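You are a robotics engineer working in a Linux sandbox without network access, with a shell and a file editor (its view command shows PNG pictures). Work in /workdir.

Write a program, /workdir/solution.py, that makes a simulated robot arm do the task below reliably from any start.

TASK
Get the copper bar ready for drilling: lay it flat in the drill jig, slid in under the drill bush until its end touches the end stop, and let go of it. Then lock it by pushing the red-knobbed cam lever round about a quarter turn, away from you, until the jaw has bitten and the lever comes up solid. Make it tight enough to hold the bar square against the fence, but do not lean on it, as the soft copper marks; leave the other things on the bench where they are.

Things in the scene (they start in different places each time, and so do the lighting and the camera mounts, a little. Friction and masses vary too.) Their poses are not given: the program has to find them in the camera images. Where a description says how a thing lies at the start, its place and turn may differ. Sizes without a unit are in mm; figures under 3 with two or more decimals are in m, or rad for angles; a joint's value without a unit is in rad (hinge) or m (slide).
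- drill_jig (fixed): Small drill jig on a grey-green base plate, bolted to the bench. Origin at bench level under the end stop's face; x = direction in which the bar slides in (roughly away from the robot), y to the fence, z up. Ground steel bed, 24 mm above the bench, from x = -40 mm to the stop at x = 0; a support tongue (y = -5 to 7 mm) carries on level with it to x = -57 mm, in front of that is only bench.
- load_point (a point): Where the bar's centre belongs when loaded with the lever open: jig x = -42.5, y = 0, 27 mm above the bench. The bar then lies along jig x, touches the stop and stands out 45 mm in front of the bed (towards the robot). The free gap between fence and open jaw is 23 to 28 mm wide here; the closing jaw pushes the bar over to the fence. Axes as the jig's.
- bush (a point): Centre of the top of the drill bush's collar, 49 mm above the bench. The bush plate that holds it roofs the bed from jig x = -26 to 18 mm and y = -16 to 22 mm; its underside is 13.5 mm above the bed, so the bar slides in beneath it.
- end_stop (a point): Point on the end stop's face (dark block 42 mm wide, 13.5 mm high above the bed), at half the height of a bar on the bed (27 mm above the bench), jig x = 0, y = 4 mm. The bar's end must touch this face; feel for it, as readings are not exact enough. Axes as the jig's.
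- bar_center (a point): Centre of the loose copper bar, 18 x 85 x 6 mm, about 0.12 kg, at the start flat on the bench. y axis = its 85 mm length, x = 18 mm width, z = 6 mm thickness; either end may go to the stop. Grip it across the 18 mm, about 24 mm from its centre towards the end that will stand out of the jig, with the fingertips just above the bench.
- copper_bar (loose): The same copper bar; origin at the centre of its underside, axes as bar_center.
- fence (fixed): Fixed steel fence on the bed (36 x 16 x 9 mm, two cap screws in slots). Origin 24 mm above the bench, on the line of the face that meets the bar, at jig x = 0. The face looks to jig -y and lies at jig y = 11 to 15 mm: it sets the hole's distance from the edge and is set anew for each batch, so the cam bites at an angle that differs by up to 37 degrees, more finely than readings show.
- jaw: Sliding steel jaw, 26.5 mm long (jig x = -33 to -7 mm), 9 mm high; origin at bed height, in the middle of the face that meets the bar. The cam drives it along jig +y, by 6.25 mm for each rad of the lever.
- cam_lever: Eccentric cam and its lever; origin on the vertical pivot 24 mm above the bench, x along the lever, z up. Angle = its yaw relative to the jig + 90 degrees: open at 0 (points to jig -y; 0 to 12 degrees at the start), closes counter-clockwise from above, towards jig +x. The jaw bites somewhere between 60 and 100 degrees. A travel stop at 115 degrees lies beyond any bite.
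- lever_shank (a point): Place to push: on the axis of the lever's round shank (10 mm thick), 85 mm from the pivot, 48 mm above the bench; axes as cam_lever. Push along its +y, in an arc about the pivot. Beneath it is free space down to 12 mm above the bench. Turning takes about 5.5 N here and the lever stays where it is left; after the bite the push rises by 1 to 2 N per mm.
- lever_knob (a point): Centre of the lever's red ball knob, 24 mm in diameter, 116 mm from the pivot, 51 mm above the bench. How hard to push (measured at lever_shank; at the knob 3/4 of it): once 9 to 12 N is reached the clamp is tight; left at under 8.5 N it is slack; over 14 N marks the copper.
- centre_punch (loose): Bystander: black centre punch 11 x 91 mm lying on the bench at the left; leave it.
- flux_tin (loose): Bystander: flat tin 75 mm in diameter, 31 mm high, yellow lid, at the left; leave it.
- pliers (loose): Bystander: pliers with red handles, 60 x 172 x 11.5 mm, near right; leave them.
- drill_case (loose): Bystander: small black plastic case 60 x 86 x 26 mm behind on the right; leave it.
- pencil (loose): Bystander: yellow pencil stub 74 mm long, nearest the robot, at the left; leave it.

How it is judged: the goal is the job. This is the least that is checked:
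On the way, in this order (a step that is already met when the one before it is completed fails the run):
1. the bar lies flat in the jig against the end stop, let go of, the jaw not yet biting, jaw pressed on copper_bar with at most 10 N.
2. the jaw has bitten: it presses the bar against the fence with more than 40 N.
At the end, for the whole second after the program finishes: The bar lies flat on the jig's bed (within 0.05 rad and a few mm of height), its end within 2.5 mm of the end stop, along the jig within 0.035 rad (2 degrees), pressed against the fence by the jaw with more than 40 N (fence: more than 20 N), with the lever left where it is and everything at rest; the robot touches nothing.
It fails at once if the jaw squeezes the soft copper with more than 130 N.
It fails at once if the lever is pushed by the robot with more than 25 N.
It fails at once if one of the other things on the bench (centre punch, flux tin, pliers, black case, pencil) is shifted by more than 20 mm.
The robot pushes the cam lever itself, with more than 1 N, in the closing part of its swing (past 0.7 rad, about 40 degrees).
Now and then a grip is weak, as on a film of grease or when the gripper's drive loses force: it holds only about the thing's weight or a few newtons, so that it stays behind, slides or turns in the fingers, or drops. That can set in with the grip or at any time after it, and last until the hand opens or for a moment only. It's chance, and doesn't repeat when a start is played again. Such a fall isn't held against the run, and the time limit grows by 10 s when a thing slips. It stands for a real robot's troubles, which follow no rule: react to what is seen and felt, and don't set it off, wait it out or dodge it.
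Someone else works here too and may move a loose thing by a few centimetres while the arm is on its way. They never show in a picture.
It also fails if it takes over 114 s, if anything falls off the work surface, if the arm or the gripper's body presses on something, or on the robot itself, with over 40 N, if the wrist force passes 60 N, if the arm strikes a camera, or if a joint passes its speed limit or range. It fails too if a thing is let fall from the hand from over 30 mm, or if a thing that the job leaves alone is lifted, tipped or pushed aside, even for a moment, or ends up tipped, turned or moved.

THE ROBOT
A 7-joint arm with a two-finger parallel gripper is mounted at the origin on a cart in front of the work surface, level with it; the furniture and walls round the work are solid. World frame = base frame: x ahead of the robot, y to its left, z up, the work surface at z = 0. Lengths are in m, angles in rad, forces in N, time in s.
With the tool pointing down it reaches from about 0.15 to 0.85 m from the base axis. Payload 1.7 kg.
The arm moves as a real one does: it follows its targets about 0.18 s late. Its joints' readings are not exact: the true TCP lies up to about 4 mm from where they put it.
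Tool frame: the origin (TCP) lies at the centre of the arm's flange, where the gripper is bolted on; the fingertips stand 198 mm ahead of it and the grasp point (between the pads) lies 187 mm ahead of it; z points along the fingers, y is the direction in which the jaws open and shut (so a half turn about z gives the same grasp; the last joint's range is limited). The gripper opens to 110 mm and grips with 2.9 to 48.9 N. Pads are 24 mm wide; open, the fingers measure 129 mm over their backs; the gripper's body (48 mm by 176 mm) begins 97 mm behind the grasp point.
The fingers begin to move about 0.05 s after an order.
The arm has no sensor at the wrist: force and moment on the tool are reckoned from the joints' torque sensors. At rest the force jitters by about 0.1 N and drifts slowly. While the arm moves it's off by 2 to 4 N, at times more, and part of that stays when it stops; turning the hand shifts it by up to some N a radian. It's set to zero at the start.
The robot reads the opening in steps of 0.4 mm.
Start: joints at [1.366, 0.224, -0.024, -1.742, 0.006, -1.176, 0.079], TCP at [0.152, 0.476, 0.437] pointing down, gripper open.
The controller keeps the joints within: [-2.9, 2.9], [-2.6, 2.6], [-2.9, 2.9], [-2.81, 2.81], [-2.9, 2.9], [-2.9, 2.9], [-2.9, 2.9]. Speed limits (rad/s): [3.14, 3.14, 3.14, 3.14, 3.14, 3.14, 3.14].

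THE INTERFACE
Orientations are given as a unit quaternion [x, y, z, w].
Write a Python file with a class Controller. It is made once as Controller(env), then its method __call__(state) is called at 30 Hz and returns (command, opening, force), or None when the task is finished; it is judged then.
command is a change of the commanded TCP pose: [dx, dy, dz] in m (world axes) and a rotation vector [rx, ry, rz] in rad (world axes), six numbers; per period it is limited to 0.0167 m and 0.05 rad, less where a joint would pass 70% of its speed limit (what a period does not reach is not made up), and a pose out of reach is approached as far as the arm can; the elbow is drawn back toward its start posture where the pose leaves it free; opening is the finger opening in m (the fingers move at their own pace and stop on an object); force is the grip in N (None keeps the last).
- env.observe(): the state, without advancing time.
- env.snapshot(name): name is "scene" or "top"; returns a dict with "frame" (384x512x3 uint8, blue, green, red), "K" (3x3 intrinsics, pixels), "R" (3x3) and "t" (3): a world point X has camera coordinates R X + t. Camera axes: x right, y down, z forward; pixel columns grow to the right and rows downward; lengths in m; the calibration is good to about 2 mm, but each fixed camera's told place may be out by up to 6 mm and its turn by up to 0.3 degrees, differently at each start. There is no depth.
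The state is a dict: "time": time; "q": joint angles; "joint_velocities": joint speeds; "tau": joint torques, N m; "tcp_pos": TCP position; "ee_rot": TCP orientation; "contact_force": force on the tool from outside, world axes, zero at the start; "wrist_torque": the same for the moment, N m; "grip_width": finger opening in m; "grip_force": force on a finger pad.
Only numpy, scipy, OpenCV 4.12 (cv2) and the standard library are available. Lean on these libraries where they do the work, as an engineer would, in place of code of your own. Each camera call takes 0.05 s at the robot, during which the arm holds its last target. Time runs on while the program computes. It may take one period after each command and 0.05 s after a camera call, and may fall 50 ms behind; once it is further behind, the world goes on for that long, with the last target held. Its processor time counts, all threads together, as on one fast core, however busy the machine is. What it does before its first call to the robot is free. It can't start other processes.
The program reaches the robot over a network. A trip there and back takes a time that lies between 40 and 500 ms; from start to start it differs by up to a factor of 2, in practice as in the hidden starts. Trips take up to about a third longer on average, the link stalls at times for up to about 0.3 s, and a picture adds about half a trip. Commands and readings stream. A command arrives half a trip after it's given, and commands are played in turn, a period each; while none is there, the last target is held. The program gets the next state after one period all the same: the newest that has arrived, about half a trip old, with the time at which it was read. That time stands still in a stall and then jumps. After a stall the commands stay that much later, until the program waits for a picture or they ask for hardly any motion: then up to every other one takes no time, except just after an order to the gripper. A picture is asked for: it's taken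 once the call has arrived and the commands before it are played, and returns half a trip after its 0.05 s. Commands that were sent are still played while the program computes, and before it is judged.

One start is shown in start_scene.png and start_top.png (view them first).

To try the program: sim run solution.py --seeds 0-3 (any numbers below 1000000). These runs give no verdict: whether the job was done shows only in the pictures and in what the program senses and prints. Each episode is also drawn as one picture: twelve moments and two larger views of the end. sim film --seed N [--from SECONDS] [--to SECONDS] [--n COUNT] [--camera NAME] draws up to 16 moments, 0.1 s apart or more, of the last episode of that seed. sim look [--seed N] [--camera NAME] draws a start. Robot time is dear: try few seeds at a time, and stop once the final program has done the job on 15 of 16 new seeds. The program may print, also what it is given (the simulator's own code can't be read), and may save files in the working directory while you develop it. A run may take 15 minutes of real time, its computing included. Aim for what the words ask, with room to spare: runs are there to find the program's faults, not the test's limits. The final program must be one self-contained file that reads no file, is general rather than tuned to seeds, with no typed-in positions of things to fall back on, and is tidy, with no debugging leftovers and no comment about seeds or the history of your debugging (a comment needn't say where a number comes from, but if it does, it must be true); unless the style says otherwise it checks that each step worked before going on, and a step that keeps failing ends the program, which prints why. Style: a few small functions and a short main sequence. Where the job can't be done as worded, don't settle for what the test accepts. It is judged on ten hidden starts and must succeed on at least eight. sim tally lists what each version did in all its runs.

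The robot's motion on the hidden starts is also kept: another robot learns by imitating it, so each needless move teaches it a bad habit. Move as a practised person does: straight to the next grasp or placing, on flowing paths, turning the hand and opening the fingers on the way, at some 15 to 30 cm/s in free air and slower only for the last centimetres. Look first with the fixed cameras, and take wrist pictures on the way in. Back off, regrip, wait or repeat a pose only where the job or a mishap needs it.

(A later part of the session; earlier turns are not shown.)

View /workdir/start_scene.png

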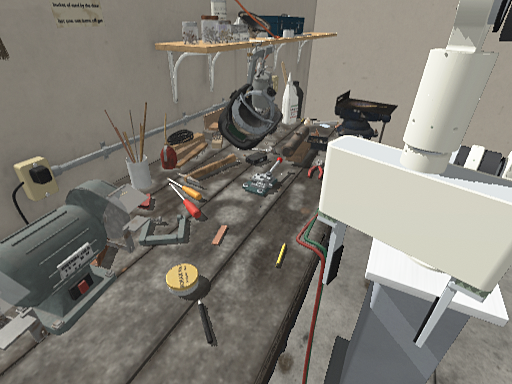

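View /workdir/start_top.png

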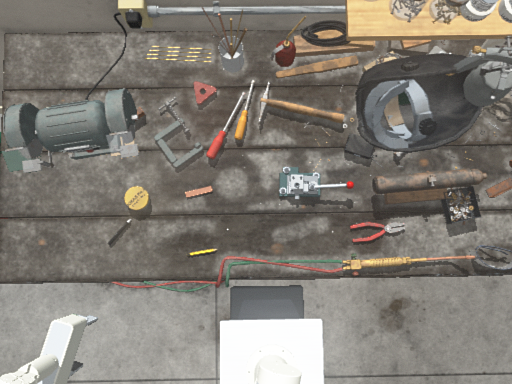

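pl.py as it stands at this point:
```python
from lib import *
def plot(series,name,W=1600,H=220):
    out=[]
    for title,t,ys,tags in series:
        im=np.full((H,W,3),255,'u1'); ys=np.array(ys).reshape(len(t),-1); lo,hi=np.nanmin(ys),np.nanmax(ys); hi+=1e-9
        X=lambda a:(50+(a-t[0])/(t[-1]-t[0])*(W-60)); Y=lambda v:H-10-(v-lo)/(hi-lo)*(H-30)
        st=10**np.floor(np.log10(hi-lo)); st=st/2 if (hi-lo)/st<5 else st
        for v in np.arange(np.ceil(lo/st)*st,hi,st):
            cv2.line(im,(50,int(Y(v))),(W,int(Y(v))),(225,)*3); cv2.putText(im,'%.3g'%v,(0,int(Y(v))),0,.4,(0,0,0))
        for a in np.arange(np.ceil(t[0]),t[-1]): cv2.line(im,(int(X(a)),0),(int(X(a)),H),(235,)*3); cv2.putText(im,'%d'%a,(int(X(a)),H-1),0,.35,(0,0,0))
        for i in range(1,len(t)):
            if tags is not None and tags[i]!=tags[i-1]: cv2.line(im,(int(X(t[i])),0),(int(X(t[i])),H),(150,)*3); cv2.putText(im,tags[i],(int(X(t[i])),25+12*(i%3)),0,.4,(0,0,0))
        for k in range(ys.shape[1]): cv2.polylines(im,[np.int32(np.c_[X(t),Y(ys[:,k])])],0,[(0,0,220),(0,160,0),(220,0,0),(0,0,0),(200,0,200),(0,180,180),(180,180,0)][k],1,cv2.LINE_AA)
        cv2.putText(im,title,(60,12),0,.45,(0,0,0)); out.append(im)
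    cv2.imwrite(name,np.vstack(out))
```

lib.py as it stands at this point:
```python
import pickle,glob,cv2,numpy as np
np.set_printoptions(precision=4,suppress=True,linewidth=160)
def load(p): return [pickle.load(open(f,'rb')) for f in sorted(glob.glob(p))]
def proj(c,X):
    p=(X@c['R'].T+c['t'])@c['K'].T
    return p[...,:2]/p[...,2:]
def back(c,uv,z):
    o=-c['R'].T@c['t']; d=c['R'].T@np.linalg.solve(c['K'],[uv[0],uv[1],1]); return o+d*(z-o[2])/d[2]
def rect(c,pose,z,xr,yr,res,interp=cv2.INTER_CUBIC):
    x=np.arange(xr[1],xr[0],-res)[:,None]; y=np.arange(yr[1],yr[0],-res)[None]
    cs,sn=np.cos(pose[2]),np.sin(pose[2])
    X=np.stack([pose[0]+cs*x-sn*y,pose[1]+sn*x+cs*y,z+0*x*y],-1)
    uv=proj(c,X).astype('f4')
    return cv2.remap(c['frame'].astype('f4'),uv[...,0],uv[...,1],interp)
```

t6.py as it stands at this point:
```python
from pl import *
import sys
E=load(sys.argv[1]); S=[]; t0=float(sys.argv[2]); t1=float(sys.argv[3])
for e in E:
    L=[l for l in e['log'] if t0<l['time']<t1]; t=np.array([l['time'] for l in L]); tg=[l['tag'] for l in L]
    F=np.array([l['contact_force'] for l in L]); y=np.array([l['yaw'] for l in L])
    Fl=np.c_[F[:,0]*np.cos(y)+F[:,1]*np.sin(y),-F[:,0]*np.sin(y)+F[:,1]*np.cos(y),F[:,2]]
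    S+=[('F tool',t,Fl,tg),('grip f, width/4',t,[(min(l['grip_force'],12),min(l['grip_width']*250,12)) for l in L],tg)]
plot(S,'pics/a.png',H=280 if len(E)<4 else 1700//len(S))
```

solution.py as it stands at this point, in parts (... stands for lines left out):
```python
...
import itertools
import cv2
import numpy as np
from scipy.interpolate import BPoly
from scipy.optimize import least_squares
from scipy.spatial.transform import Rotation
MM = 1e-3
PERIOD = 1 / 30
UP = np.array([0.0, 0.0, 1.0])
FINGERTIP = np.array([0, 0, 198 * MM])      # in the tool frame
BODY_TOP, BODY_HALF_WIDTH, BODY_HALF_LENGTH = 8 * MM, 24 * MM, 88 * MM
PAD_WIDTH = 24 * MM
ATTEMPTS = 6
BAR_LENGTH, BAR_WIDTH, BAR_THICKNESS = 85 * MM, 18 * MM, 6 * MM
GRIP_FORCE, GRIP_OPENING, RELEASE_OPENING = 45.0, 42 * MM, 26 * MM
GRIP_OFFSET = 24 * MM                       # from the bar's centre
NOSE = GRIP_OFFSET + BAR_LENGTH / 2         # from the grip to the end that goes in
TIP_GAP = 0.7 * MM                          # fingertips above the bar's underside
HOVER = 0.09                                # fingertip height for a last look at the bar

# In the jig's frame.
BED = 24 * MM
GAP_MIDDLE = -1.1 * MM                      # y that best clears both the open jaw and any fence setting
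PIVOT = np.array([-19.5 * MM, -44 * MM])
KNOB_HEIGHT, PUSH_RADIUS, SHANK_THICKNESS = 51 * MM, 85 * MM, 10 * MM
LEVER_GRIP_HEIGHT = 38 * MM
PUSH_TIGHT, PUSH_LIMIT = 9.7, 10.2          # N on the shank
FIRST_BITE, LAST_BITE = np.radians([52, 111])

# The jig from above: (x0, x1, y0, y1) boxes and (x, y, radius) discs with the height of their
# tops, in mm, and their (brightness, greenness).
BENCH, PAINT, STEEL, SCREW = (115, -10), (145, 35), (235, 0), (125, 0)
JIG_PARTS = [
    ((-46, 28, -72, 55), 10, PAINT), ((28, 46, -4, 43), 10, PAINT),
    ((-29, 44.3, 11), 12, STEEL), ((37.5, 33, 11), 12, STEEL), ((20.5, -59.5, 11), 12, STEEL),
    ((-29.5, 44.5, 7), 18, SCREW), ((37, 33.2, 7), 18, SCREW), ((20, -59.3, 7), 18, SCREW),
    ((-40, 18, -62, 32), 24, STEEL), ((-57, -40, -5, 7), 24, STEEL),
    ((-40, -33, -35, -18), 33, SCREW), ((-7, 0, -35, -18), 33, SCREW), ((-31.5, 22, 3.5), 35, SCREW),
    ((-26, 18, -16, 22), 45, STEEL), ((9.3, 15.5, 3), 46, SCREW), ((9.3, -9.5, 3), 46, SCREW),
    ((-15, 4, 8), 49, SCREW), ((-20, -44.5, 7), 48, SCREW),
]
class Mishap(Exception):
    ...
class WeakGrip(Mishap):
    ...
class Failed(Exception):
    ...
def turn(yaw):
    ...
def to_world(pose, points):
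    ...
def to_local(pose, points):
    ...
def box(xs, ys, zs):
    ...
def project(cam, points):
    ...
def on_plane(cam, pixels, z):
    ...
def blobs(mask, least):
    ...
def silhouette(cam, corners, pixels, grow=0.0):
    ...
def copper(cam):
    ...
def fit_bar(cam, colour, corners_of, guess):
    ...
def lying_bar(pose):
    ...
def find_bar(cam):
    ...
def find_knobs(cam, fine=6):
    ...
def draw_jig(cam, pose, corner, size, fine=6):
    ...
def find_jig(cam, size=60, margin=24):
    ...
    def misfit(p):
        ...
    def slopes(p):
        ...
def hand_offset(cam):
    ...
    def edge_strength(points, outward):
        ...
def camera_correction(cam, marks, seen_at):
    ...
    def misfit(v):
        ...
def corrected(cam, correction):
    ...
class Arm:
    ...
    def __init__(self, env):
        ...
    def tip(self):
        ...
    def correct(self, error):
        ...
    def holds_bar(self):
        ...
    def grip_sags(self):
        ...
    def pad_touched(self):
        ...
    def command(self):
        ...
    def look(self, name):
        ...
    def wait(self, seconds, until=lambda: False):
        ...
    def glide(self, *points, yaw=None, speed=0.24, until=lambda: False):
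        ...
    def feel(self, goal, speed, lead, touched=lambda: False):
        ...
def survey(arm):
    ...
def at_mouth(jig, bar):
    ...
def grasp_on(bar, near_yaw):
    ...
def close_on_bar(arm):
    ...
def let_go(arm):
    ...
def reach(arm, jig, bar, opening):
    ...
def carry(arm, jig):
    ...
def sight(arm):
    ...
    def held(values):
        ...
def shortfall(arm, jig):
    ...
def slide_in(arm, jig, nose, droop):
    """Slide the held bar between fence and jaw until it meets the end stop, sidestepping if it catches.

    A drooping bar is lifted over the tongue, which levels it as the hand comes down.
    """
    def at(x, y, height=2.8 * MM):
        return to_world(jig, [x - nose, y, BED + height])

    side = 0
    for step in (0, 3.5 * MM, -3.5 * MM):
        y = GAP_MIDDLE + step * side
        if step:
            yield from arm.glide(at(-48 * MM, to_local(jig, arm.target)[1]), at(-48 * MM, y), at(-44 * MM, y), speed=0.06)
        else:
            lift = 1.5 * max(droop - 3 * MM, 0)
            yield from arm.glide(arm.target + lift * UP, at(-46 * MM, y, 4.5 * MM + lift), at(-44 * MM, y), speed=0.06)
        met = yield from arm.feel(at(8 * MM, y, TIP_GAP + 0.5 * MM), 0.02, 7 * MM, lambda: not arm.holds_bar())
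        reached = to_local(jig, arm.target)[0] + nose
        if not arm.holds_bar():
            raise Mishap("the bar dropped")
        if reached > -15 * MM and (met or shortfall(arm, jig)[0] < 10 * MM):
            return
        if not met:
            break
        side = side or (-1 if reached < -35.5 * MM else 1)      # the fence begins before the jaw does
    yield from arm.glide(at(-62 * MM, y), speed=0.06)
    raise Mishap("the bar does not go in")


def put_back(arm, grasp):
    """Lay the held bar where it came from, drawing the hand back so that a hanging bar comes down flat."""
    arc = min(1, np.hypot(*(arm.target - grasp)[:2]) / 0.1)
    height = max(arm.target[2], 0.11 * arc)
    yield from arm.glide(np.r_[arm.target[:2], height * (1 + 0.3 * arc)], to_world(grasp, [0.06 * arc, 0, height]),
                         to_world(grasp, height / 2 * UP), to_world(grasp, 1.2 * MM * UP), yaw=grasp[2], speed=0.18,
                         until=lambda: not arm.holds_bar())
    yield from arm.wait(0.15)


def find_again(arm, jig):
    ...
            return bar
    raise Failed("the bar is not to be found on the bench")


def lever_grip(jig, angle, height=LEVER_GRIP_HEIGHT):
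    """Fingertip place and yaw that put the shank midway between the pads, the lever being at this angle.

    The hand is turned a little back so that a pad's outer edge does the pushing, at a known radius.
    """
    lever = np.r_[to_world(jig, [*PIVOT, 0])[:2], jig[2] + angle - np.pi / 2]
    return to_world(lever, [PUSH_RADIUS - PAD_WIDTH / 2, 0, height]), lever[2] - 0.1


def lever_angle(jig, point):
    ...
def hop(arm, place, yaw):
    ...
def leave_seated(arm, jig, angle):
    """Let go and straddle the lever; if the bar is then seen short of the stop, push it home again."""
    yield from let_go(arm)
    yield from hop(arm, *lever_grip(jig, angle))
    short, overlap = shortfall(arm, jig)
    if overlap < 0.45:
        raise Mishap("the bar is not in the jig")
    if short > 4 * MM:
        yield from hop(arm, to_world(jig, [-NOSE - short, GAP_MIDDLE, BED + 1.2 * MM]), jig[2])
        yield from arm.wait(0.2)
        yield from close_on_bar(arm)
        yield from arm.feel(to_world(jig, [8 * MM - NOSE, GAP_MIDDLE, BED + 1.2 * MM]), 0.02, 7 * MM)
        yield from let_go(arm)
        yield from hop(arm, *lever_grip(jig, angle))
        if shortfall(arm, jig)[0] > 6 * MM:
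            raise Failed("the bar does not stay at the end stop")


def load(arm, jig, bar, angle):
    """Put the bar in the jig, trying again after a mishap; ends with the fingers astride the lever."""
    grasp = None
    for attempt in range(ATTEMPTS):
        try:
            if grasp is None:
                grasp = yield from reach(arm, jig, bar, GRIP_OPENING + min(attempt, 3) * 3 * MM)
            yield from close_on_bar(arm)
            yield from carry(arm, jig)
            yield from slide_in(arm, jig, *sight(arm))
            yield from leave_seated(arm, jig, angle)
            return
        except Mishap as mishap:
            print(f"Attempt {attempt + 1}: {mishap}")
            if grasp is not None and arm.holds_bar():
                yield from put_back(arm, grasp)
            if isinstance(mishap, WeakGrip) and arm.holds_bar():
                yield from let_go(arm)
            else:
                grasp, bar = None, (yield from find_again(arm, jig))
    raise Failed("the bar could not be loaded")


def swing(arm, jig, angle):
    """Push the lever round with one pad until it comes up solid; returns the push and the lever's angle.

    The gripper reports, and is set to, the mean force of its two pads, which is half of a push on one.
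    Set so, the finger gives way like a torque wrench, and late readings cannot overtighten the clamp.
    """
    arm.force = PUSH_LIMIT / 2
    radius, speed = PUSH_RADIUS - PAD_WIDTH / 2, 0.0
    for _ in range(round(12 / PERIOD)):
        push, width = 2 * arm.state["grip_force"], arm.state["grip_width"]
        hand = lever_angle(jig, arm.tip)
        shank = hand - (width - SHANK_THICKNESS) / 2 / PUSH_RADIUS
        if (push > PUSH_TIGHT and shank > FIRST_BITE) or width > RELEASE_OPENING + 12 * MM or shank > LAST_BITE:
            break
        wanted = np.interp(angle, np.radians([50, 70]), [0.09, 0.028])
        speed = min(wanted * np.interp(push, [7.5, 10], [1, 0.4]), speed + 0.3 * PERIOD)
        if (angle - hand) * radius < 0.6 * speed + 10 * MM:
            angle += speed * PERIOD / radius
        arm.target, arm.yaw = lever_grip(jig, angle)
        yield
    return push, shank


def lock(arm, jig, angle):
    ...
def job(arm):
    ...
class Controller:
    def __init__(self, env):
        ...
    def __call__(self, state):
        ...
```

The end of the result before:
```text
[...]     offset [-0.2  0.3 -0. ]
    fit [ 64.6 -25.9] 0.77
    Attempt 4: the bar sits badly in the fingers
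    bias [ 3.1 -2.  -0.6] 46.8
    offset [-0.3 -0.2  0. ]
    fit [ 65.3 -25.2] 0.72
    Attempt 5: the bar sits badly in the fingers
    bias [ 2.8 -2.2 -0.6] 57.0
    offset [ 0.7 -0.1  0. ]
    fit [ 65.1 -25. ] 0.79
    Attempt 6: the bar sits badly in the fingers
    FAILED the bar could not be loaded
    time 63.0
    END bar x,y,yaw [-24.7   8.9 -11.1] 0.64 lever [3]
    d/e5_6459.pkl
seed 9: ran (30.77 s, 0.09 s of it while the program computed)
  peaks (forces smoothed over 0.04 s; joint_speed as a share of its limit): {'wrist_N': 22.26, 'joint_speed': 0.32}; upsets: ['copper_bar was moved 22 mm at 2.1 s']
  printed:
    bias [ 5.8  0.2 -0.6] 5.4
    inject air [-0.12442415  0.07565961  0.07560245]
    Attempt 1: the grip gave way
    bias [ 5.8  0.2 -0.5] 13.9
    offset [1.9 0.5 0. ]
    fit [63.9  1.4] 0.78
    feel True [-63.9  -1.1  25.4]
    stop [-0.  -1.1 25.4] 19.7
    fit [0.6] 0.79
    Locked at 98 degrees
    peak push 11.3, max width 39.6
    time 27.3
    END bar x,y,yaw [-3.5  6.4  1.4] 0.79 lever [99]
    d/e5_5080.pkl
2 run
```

```bash
cd /workdir; cat > t10.py <<'E'
from pl import *
import solution as S,sys
ims=[]
for e in load(sys.argv[1]):
    top=e['pics'][-1]; jig=e['jig']
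    im=rect(top,jig,.03,(-.11,.03),(-.035,.035),.00025)
    pr=rect(top,jig,.03,(-.10,-.07),(-.002,.009),.00025,1).mean(1); v=pr[:,2]; x=-70-.25*np.arange(len(v))
    mid=(v[10:30].mean()+v[-25:-5].mean())/2; print(int(jig[0]*1e4),'rear end',x[np.argmax(v<mid)], v[10:30].mean().round())
    im=np.uint8(np.clip(im,0,255)); cv2.line(im,(0,460),(280,460),(255,0,0)); cv2.line(im,(0,348),(280,348),(255,0,0)); ims.append(im[:560,:280])
while len(ims)%6: ims.append(ims[0]*0)
cv2.imwrite('pics/b.png',np.vstack([np.hstack(ims[i:i+6]) for i in range(0,len(ims),6)]))
E
python t10.py 'd/e5*'; python - <<'E'
from pl import *
import solution as S
SS=[]
for f,t0,t1 in (('d/e5_5382.pkl',15,22.3),('d/e5_6956.pkl',15,21),('d/e5_5080.pkl',16,21)):
    e=pickle.load(open(f,'rb')); jig=e['jig']; L=[l for l in e['log'] if t0<l['time']<t1]; t=np.array([l['time'] for l in L]); tg=[l['tag'][-12:] for l in L]
    SS.append(('F jig, gf/4,w/4',t,np.c_[S.turn(-jig[2]).apply([l['contact_force'] for l in L]),[(l['grip_force']/4,l['grip_width']*250) for l in L]],tg))
    SS.append(('lead',t,np.clip(1e3*S.turn(-jig[2]).apply([l['cmd']-l['tip'] for l in L]),-30,30),tg))
plot(SS,'pics/a.png')
E
```

View /workdir/pics/b.png

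View /workdir/pics/a.png

```text
4905 rear end -85.5 250.0
5080 rear end -85.75 248.0
5225 rear end -84.75 253.0
5382 rear end -85.75 234.0
6164 rear end -85.75 253.0
6369 rear end -85.75 248.0
6459 rear end -86.0 188.0
6956 rear end -85.5 245.0
```

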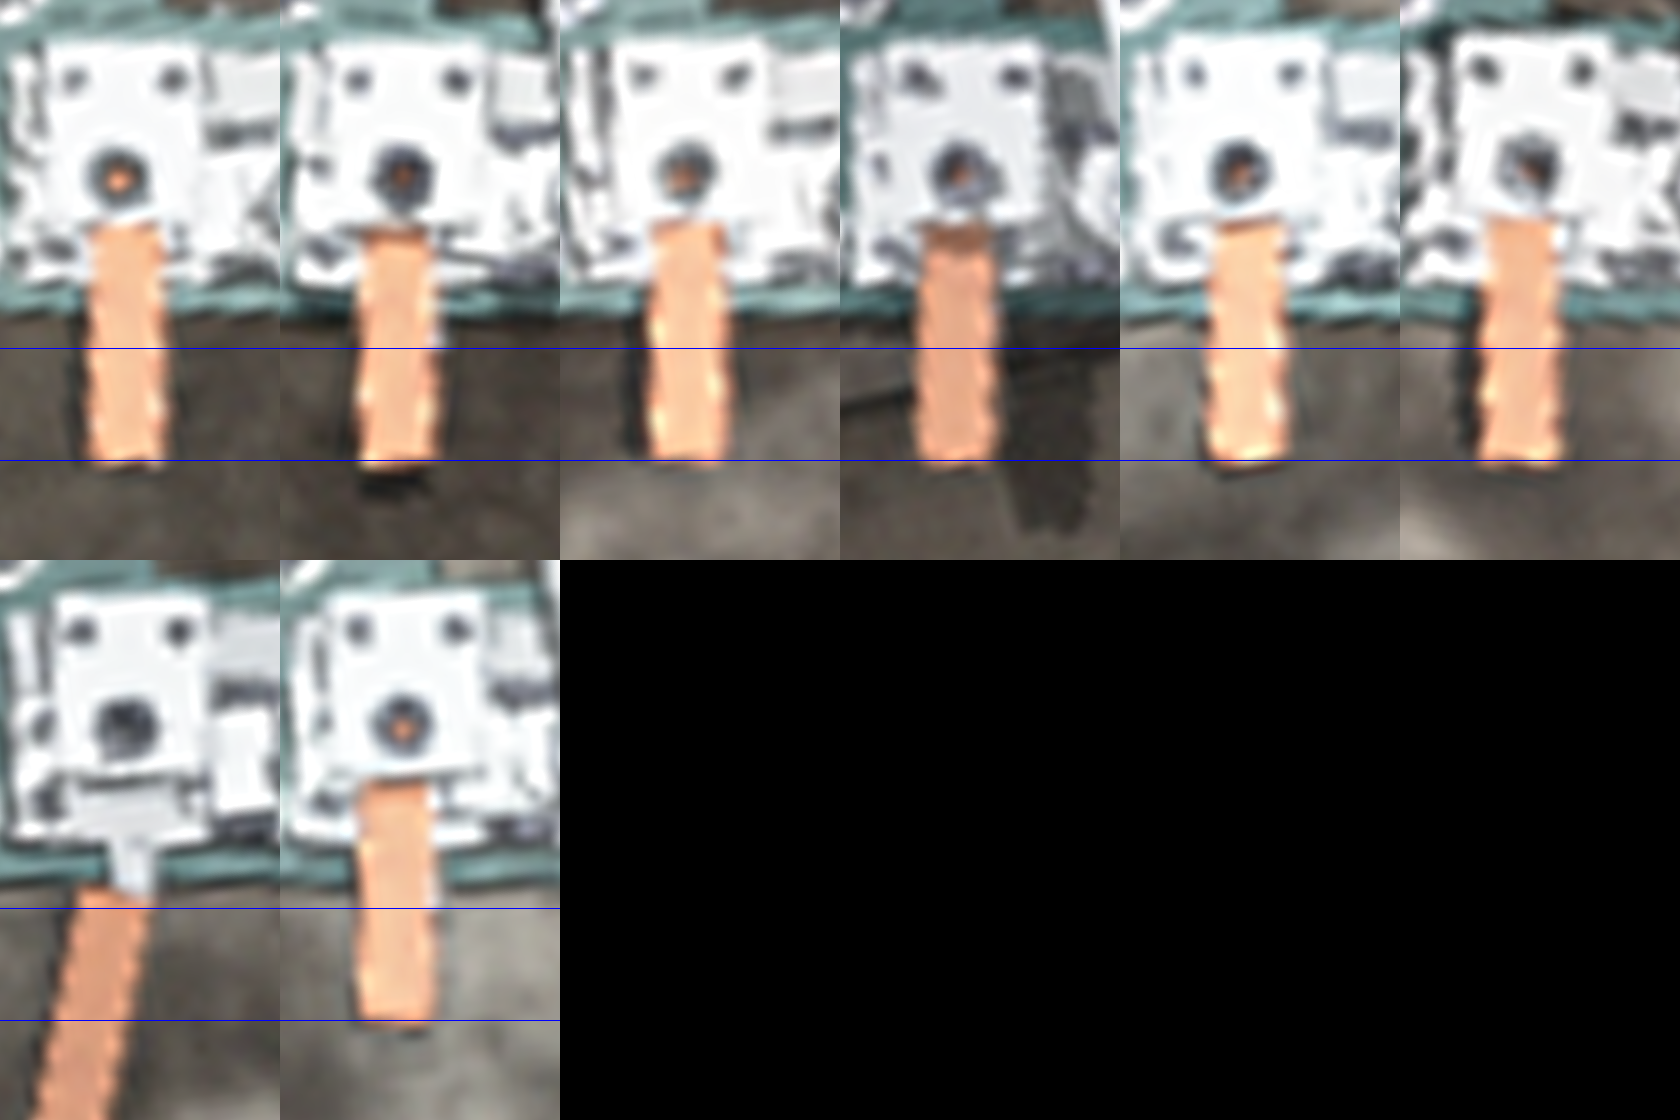

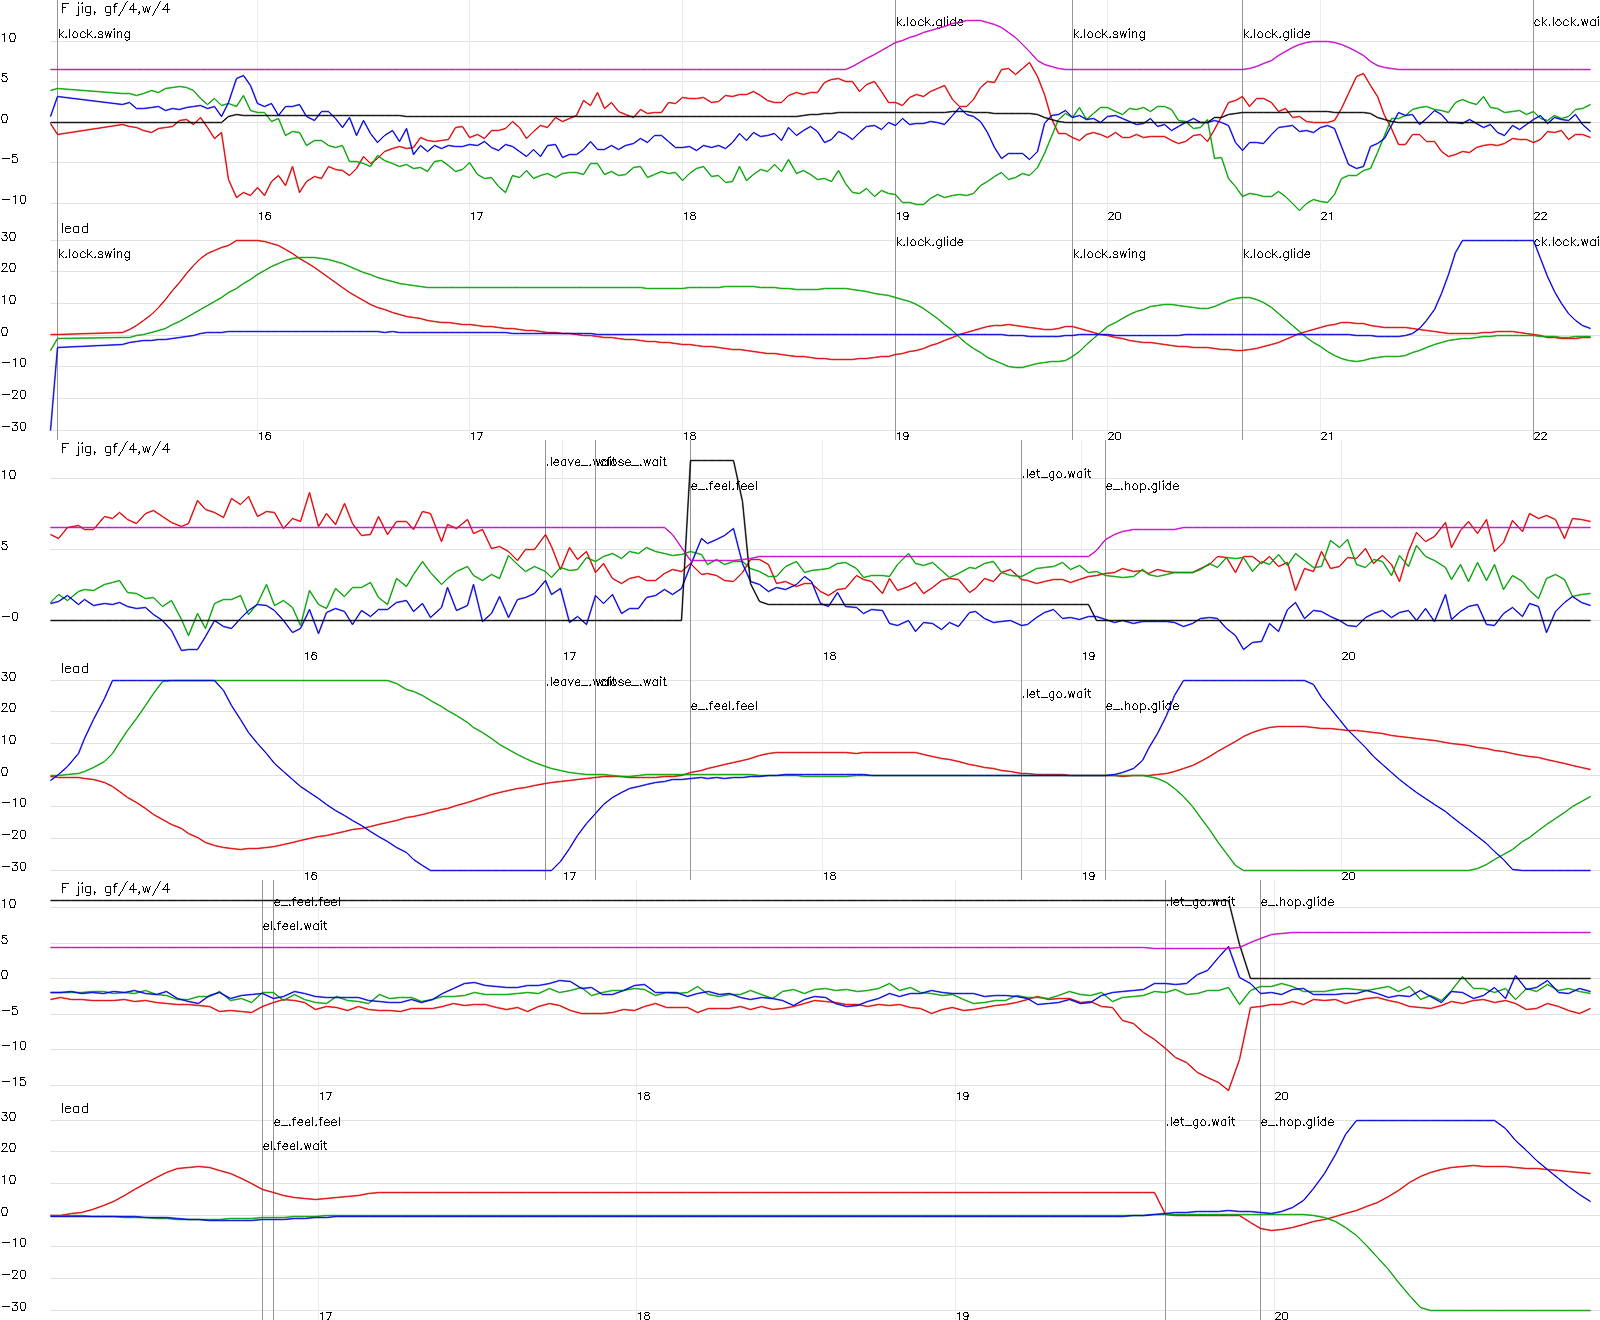

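```bash
cd /workdir; python - <<'E'
s=open('solution.py').read()
def rep(a,b):
    global s
    assert s.count(a)==1,a
    s=s.replace(a,b)
rep('''    The hand is turned a little back so that a pad's outer edge does the pushing, at a known radius.
''','''    When pushed, the shank trails the hand and so bears on the pad's outer edge, at PUSH_RADIUS.
''')
rep("lever[2] - 0.1","lever[2] - 0.04")
rep("PUSH_TIGHT, PUSH_LIMIT = 9.7, 10.2  ","PUSH_TIGHT, PUSH_LIMIT = 9.1, 10.3  ")
rep("np.radians([50, 70]), [0.09, 0.028])","np.radians([50, 70, 105]), [0.09, 0.028, 0.022])")
rep("np.interp(push, [7.5, 10], [1, 0.4])","np.interp(push, [7.5, 9], [1, 0.5])")
rep("(0, 3.5 * MM, -3.5 * MM)","(0, 4 * MM, -4 * MM)")
rep("reached < -35.5 * MM","reached < -36 * MM")
rep('''    if short > 4 * MM:
''','''    if short > 4 * MM:
        arm.opening = RELEASE_OPENING + 8 * MM
''')
rep('''    grasp = None
    for attempt in range(ATTEMPTS):
        try:
            if grasp is None:
                grasp = yield from reach(arm, jig, bar, GRIP_OPENING + min(attempt, 3) * 3 * MM)
''','''    astride, free_spot = False, grasp_on(bar, jig[2])
    for attempt in range(ATTEMPTS):
        try:
            if not astride:
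                grasp = yield from reach(arm, jig, bar, GRIP_OPENING + min(attempt, 3) * 3 * MM)
                free_spot = free_spot if at_mouth(jig, bar) else grasp
''')
rep('''            if grasp is not None and arm.holds_bar():
                yield from put_back(arm, grasp)
            if isinstance(mishap, WeakGrip) and arm.holds_bar():
                yield from let_go(arm)
            else:
                grasp, bar = None, (yield from find_again(arm, jig))
''','''            if arm.holds_bar():
                yield from put_back(arm, free_spot)
            astride = isinstance(mishap, WeakGrip) and arm.holds_bar()
            if astride:
                yield from let_go(arm)
            else:
                bar = yield from find_again(arm, jig)
''')
rep('"""Lay the held bar where it came from,','"""Lay the held bar down at this grasp,')
open('solution.py','w').write(s)
from lib import *
d=load('d/g00.pkl')[0]
a=cv2.resize(d['top']['frame'][80:180,70:170],None,fx=8,fy=8,interpolation=2); b=cv2.resize(d['scene']['frame'][170:270,70:170],None,fx=8,fy=8,interpolation=2)
for (x,y,z,c) in [(.625,.44,.108,(0,0,255)),(.625,.44,0,(0,255,0)),(.66,.44,.108,(255,0,0))]:
    for im,cam,o in ((a,'top',(70,80)),(b,'scene',(70,170))): cv2.circle(im,tuple(np.int32((proj(d[cam],np.array([x,y,z]))-o)*8)),6,c,-1)
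cv2.imwrite('pics/a.png',np.hstack([a,b]))
E
(cat solution.py; echo "PROBE=0;RUN='e6';FAULTS={6459:('drop',-.05),4000:('none',0),6400:('none',0),6500:('none',0)}"; cat x3.py inj.py wrap.py) > dev.py; sim run dev.py --seeds 7,17,35,38 | grep -v drawn; python t6.py 'd/e6*' 12 60; cp pics/a.png pics/b.png;  python - <<'E'
from lib import *
d=load('d/g00.pkl')[0]
a=cv2.resize(d['top']['frame'][80:180,70:170],None,fx=8,fy=8,interpolation=2); b=cv2.resize(d['scene']['frame'][170:270,70:170],None,fx=8,fy=8,interpolation=2)
for (x,y,z,c) in [(.625,.44,.108,(0,0,255)),(.625,.44,0,(0,255,0)),(.66,.44,.108,(255,0,0))]:
    for im,cam,o in ((a,'top',(70,80)),(b,'scene',(70,170))): cv2.circle(im,tuple(np.int32((proj(d[cam],np.array([x,y,z]))-o)*8)),6,c,-1)
cv2.imwrite('pics/a.png',np.hstack([a,b]))
E
```

View /workdir/pics/a.png

View /workdir/pics/b.png

```text
seed 7: ran (43.2 s, 0.11 s of it while the program computed)
  peaks (forces smoothed over 0.04 s; joint_speed as a share of its limit): {'wrist_N': 21.58, 'joint_speed': 0.33}
  printed:
    bias [ 3.4 -1.5 -0.6] 5.3
    offset [-0.6 -0.7 -0. ]
    fit [66.3  2. ] 0.79
    inject drop [-0.11644205 -0.00077336  0.02884968]
    feel True [-110.6   -1.1   26.8]
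    Attempt 1: the bar dropped
    bias [ 2.8 -2.2 -0.5] 16.2
    offset [ 0.7 -0.1  0. ]
    fit [ 63.1 -24.8] 0.76
    Attempt 2: the bar sits badly in the fingers
    bias [ 3.6 -2.3 -0.6] 24.9
    offset [-0.7  0.1 -0. ]
    fit [65.6  2.9] 0.76
    feel True [-64.5  -1.1  25.4]
    stop [ 1.1 -1.1 25.4] 31.5
    fit [-0.1] 0.7
    Locked at 94 degrees
    peak push 11.3, max width 31.4
    time 39.2
    END bar x,y,yaw [-2.1  5.8  0.2] 0.84 lever [97]
    d/e6_6459.pkl
seed 17: ran (22.82 s, 0.11 s of it while the program computed)
  peaks (forces smoothed over 0.04 s; joint_speed as a share of its limit): {'wrist_N': 13.63, 'joint_speed': 0.31}
  printed:
    bias [-5.5  0.5 -0.7] 5.7
    offset [ 1.2 -0.1  0. ]
    fit [64.3  0.8] 0.8
    feel True [-65.8  -1.1  25.5]
    stop [-1.5 -1.1 25.5] 12.3
    fit [-0.6] 0.75
    Locked at 77 degrees
    peak push 11.4, max width 33.3
    time 18.9
    END bar x,y,yaw [-1.5  3.5  0.8] 0.89 lever [79]
    d/e6_4783.pkl
seed 35: ran (22.43 s, 0.09 s of it while the program computed)
  peaks (forces smoothed over 0.04 s; joint_speed as a share of its limit): {'wrist_N': 12.69, 'joint_speed': 0.34}; upsets: ['copper_bar was moved 22 mm at 1.7 s']
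  printed:
    bias [-1.2  5.9 -0.6] 5.3
    offset [  1.9 -10.1  -0. ]
    fit [66.7  6.6] 0.85
    feel True [-105.7   -1.1   26.6]
    feel True [-66.4  -5.1  25.4]
    stop [ 0.3 -5.1 25.4] 12.9
    fit [0.6] 0.8
    Locked at 60 degrees
    peak push 11.4, max width 31.4
    time 18.4
    END bar x,y,yaw [-1.6  1.8 -0.7] 0.82 lever [65]
    d/e6_5806.pkl
seed 38: ran (72.93 s, 0.16 s of it while the program computed)
  peaks (forces smoothed over 0.04 s; joint_speed as a share of its limit): {'wrist_N': 10.28, 'joint_speed': 0.35}; upsets: ['copper_bar was moved 34 mm at 1.8 s']
  printed:
    bias [ 2.5  5.4 -0.7] 5.7
    offset [ 1.3 -4.9 -0. ]
    fit [67.  -9.4] 0.74
    Attempt 1: the bar sits badly in the fingers
    bias [ 3.9  0.5 -0.7] 16.7
    offset [0.7 0.3 0. ]
    fit [ 66.9 -11. ] 0.74
    Attempt 2: the bar sits badly in the fingers
    bias [ 4.6  0.8 -0.8] 27.9
    offset [0.7 0.3 0. ]
    fit [ 65.8 -11.3] 0.77
    Attempt 3: the bar sits badly in the fingers
    bias [ 5.3  1.1 -0.8] 39.1
    offset [0.7 0.1 0. ]
    fit [ 65.3 -11.5] 0.76
    Attempt 4: the bar sits badly in the fingers
    bias [ 6.1  1.1 -0.8] 50.3
    offset [-1.7 -0.1 -0. ]
    fit [ 69.3 -11.4] 0.75
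    Attempt 5: the bar sits badly in the fingers
    bias [ 4.3  1.  -0.8] 61.6
    offset [1.  0.1 0. ]
    fit [ 66.6 -11.6] 0.72
    Attempt 6: the bar sits badly in the fingers
    FAILED the bar could not be loaded
    time 69.7
    END bar x,y,yaw [0. 3. 0.] 0.0 lever [4]
    d/e6_4739.pkl
4 run
```

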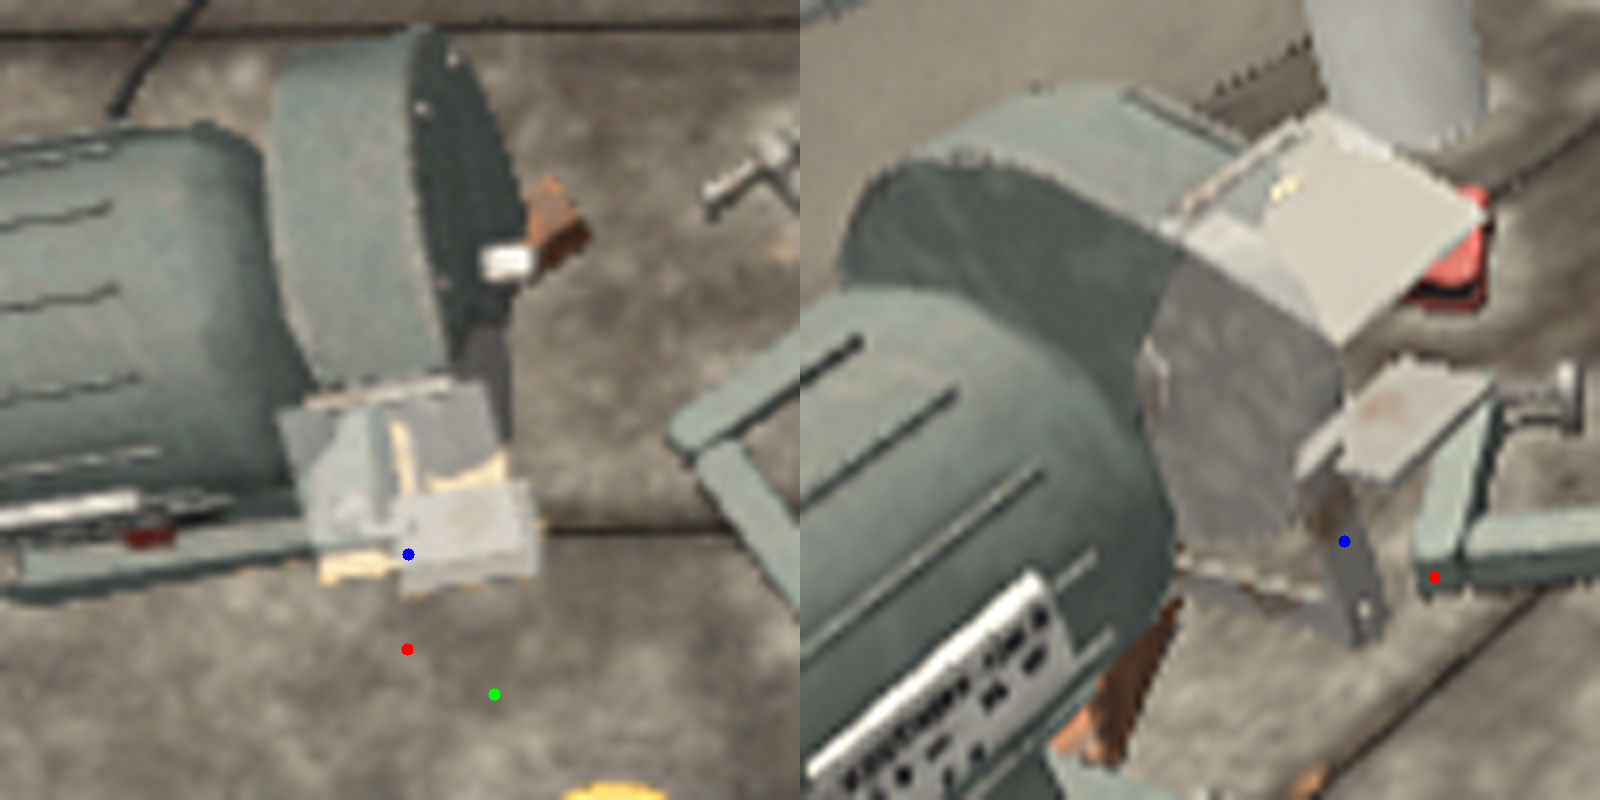

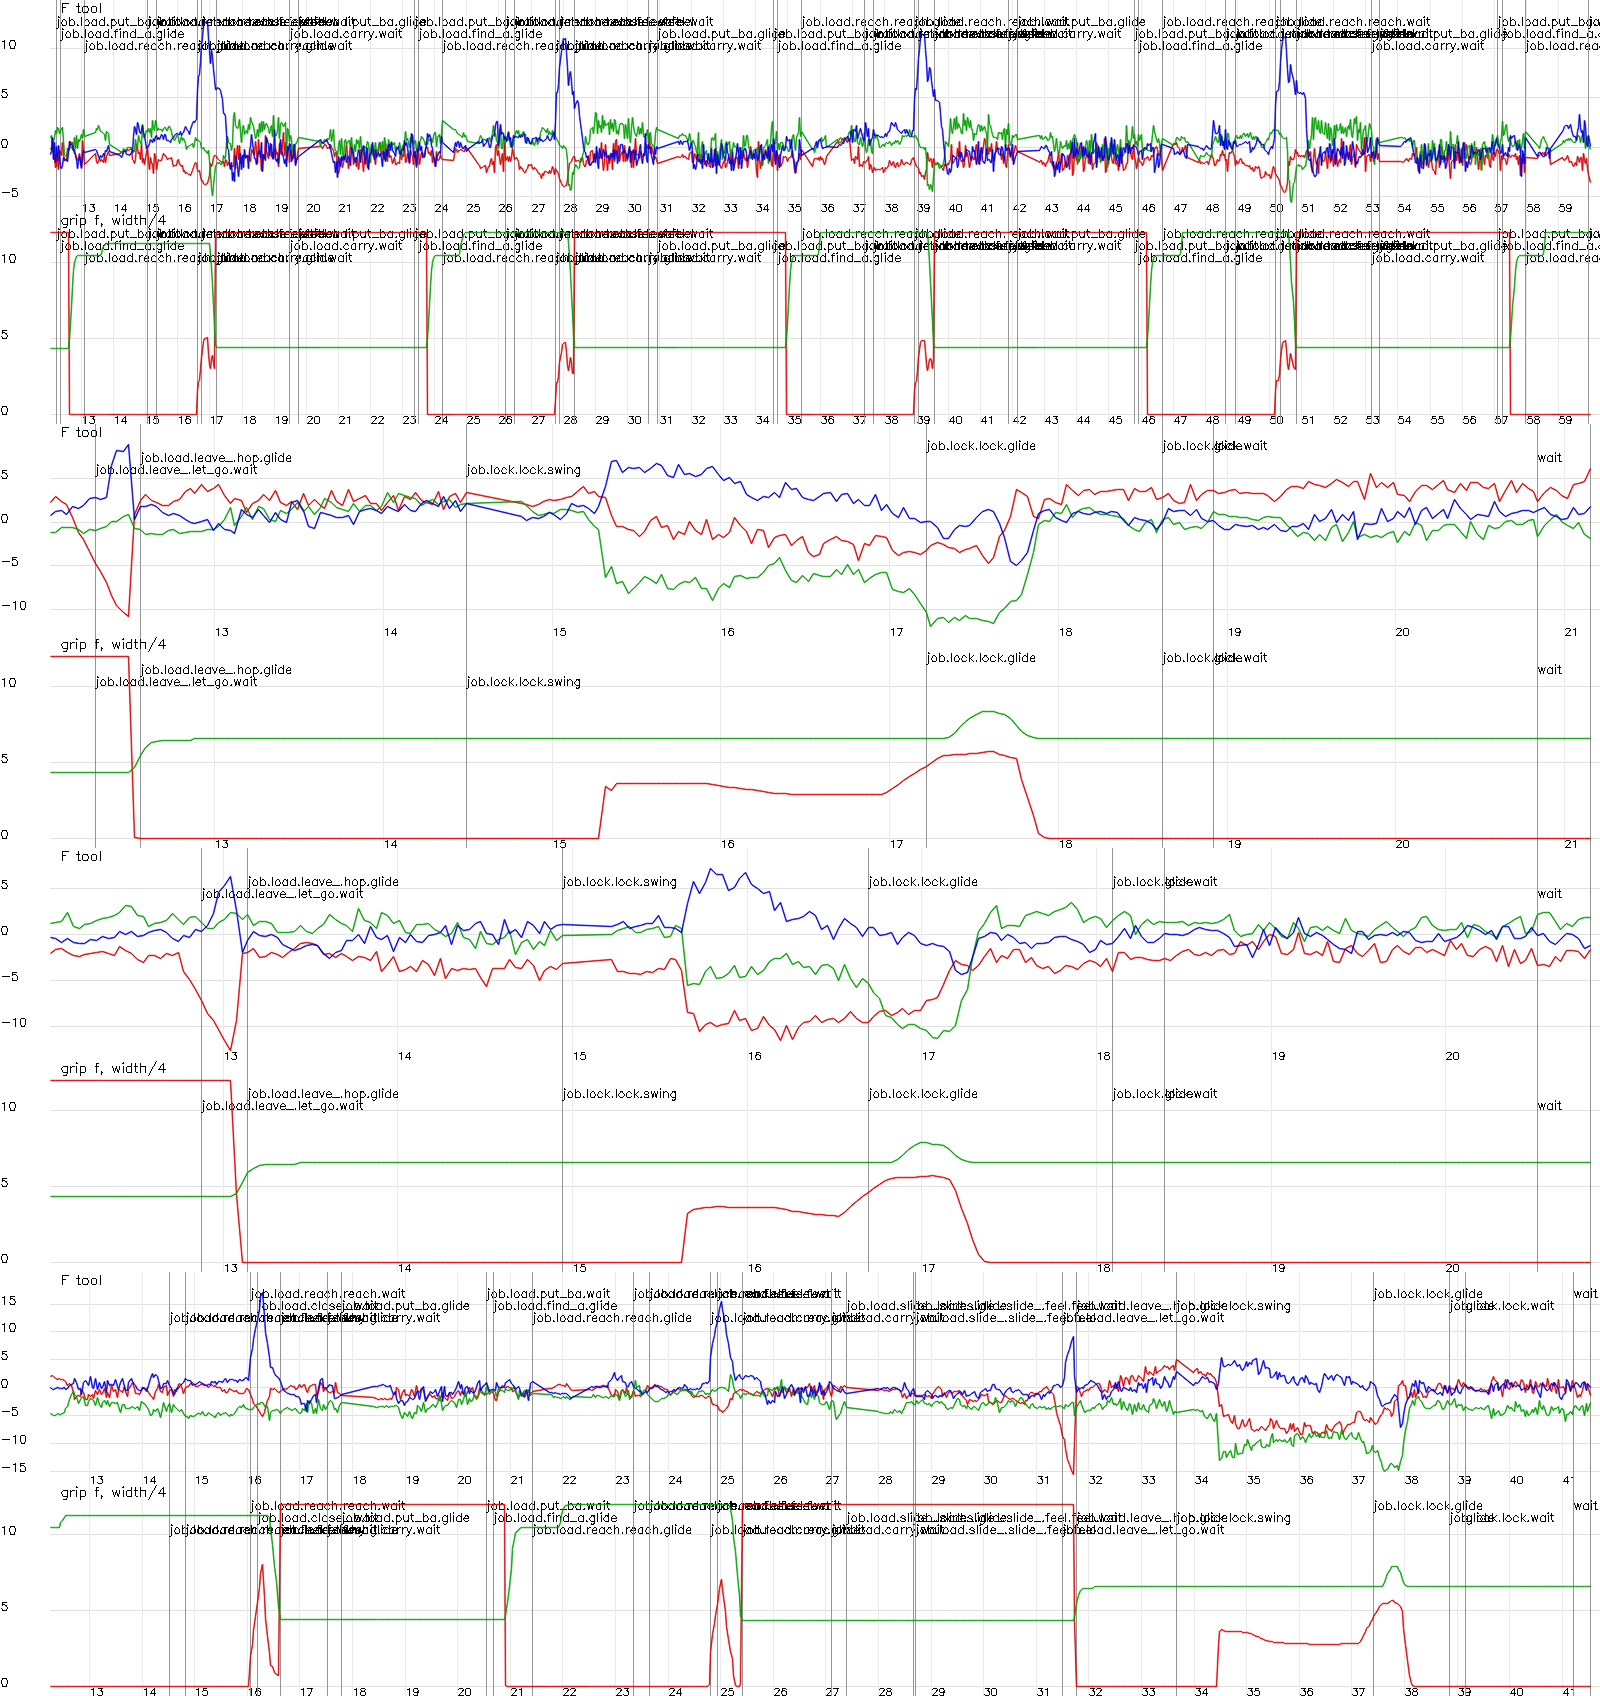

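```bash
cd /workdir; python - <<'E'
from lib import *
import solution as S
d=load('d/g00.pkl')[0]
def tri(a,b):
    P=[d[c]['K']@np.c_[d[c]['R'],d[c]['t']] for c in ('top','scene')]
    X=cv2.triangulatePoints(*P,np.array([70+a[0]/8,80+a[1]/8]),np.array([70+(b[0]-800)/8,170+b[1]/8])); return (X[:3]/X[3]).ravel()
print('rest',tri((470,515),(1385,405)),tri((540,575),(1495,378)),tri((402,595),(1388,485)),'shield',tri((505,550),(1485,212)),tri((318,578),(1340,345)))
ims=[]
for f in ('4739','5806'):
    e=pickle.load(open('d/e6_%s.pkl'%f,'rb')); sc=e['pics'][1]; print(e['knob'],S.find_knobs(sc),S.find_bar(sc),S.find_bar(e['pics'][0]))
    P=[p for p in e['pics'] if p['tag']=='sight'][:2]; c,p=P; off=S.hand_offset(c)
    u=proj(sc,e['knob']).astype(int); a=cv2.resize(sc['frame'][u[1]-25:u[1]+25,u[0]-25:u[0]+25],None,fx=10,fy=10,interpolation=0)
    x,y=np.meshgrid(np.arange(.05,-.05,-.0002),np.arange(-.01,.11,.0002),indexing='ij')
    uv=proj(c,c['tcp']+off+np.stack([x,y,0*x+.008],-1)@c['tool'].as_matrix().T).astype('f4'); b=cv2.remap(c['frame'],uv[...,0],uv[...,1],0)[:500]; cv2.rectangle(b,(0,130),(490,370),(0,0,255))
    u=proj(p,p['target']+[.02,0,.02]).astype(int); o=u-[25,30]
    im=cv2.resize(p['frame'][o[1]:o[1]+50,o[0]:o[0]+50],None,fx=10,fy=10,interpolation=0)
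    for h in p['hiding']: cv2.polylines(im,[cv2.convexHull(np.int32((proj(p,h)-o+.5)*10))],1,(0,255,0))
    ims.append(np.hstack([a,b,im]))
cv2.imwrite('pics/a.png',np.vstack(ims))
E
```

View /workdir/pics/a.png

```text
rest [0.6682 0.4094 0.1346] [0.6464 0.3847 0.1348] [0.6407 0.4346 0.1324] shield [0.6433 0.3797 0.1934] [0.6354 0.4439 0.1906]
[ 0.4751 -0.2888  0.051 ] [array([ 0.4635, -0.2853,  0.051 ])] [0.5091 0.3452 2.8271] [0.5141 0.3559 2.8317]
[ 0.619  -0.2697  0.051 ] [array([ 0.6243, -0.2918,  0.051 ])] [0.4566 0.1862 3.0339] [0.4542 0.1979 3.0449]
```

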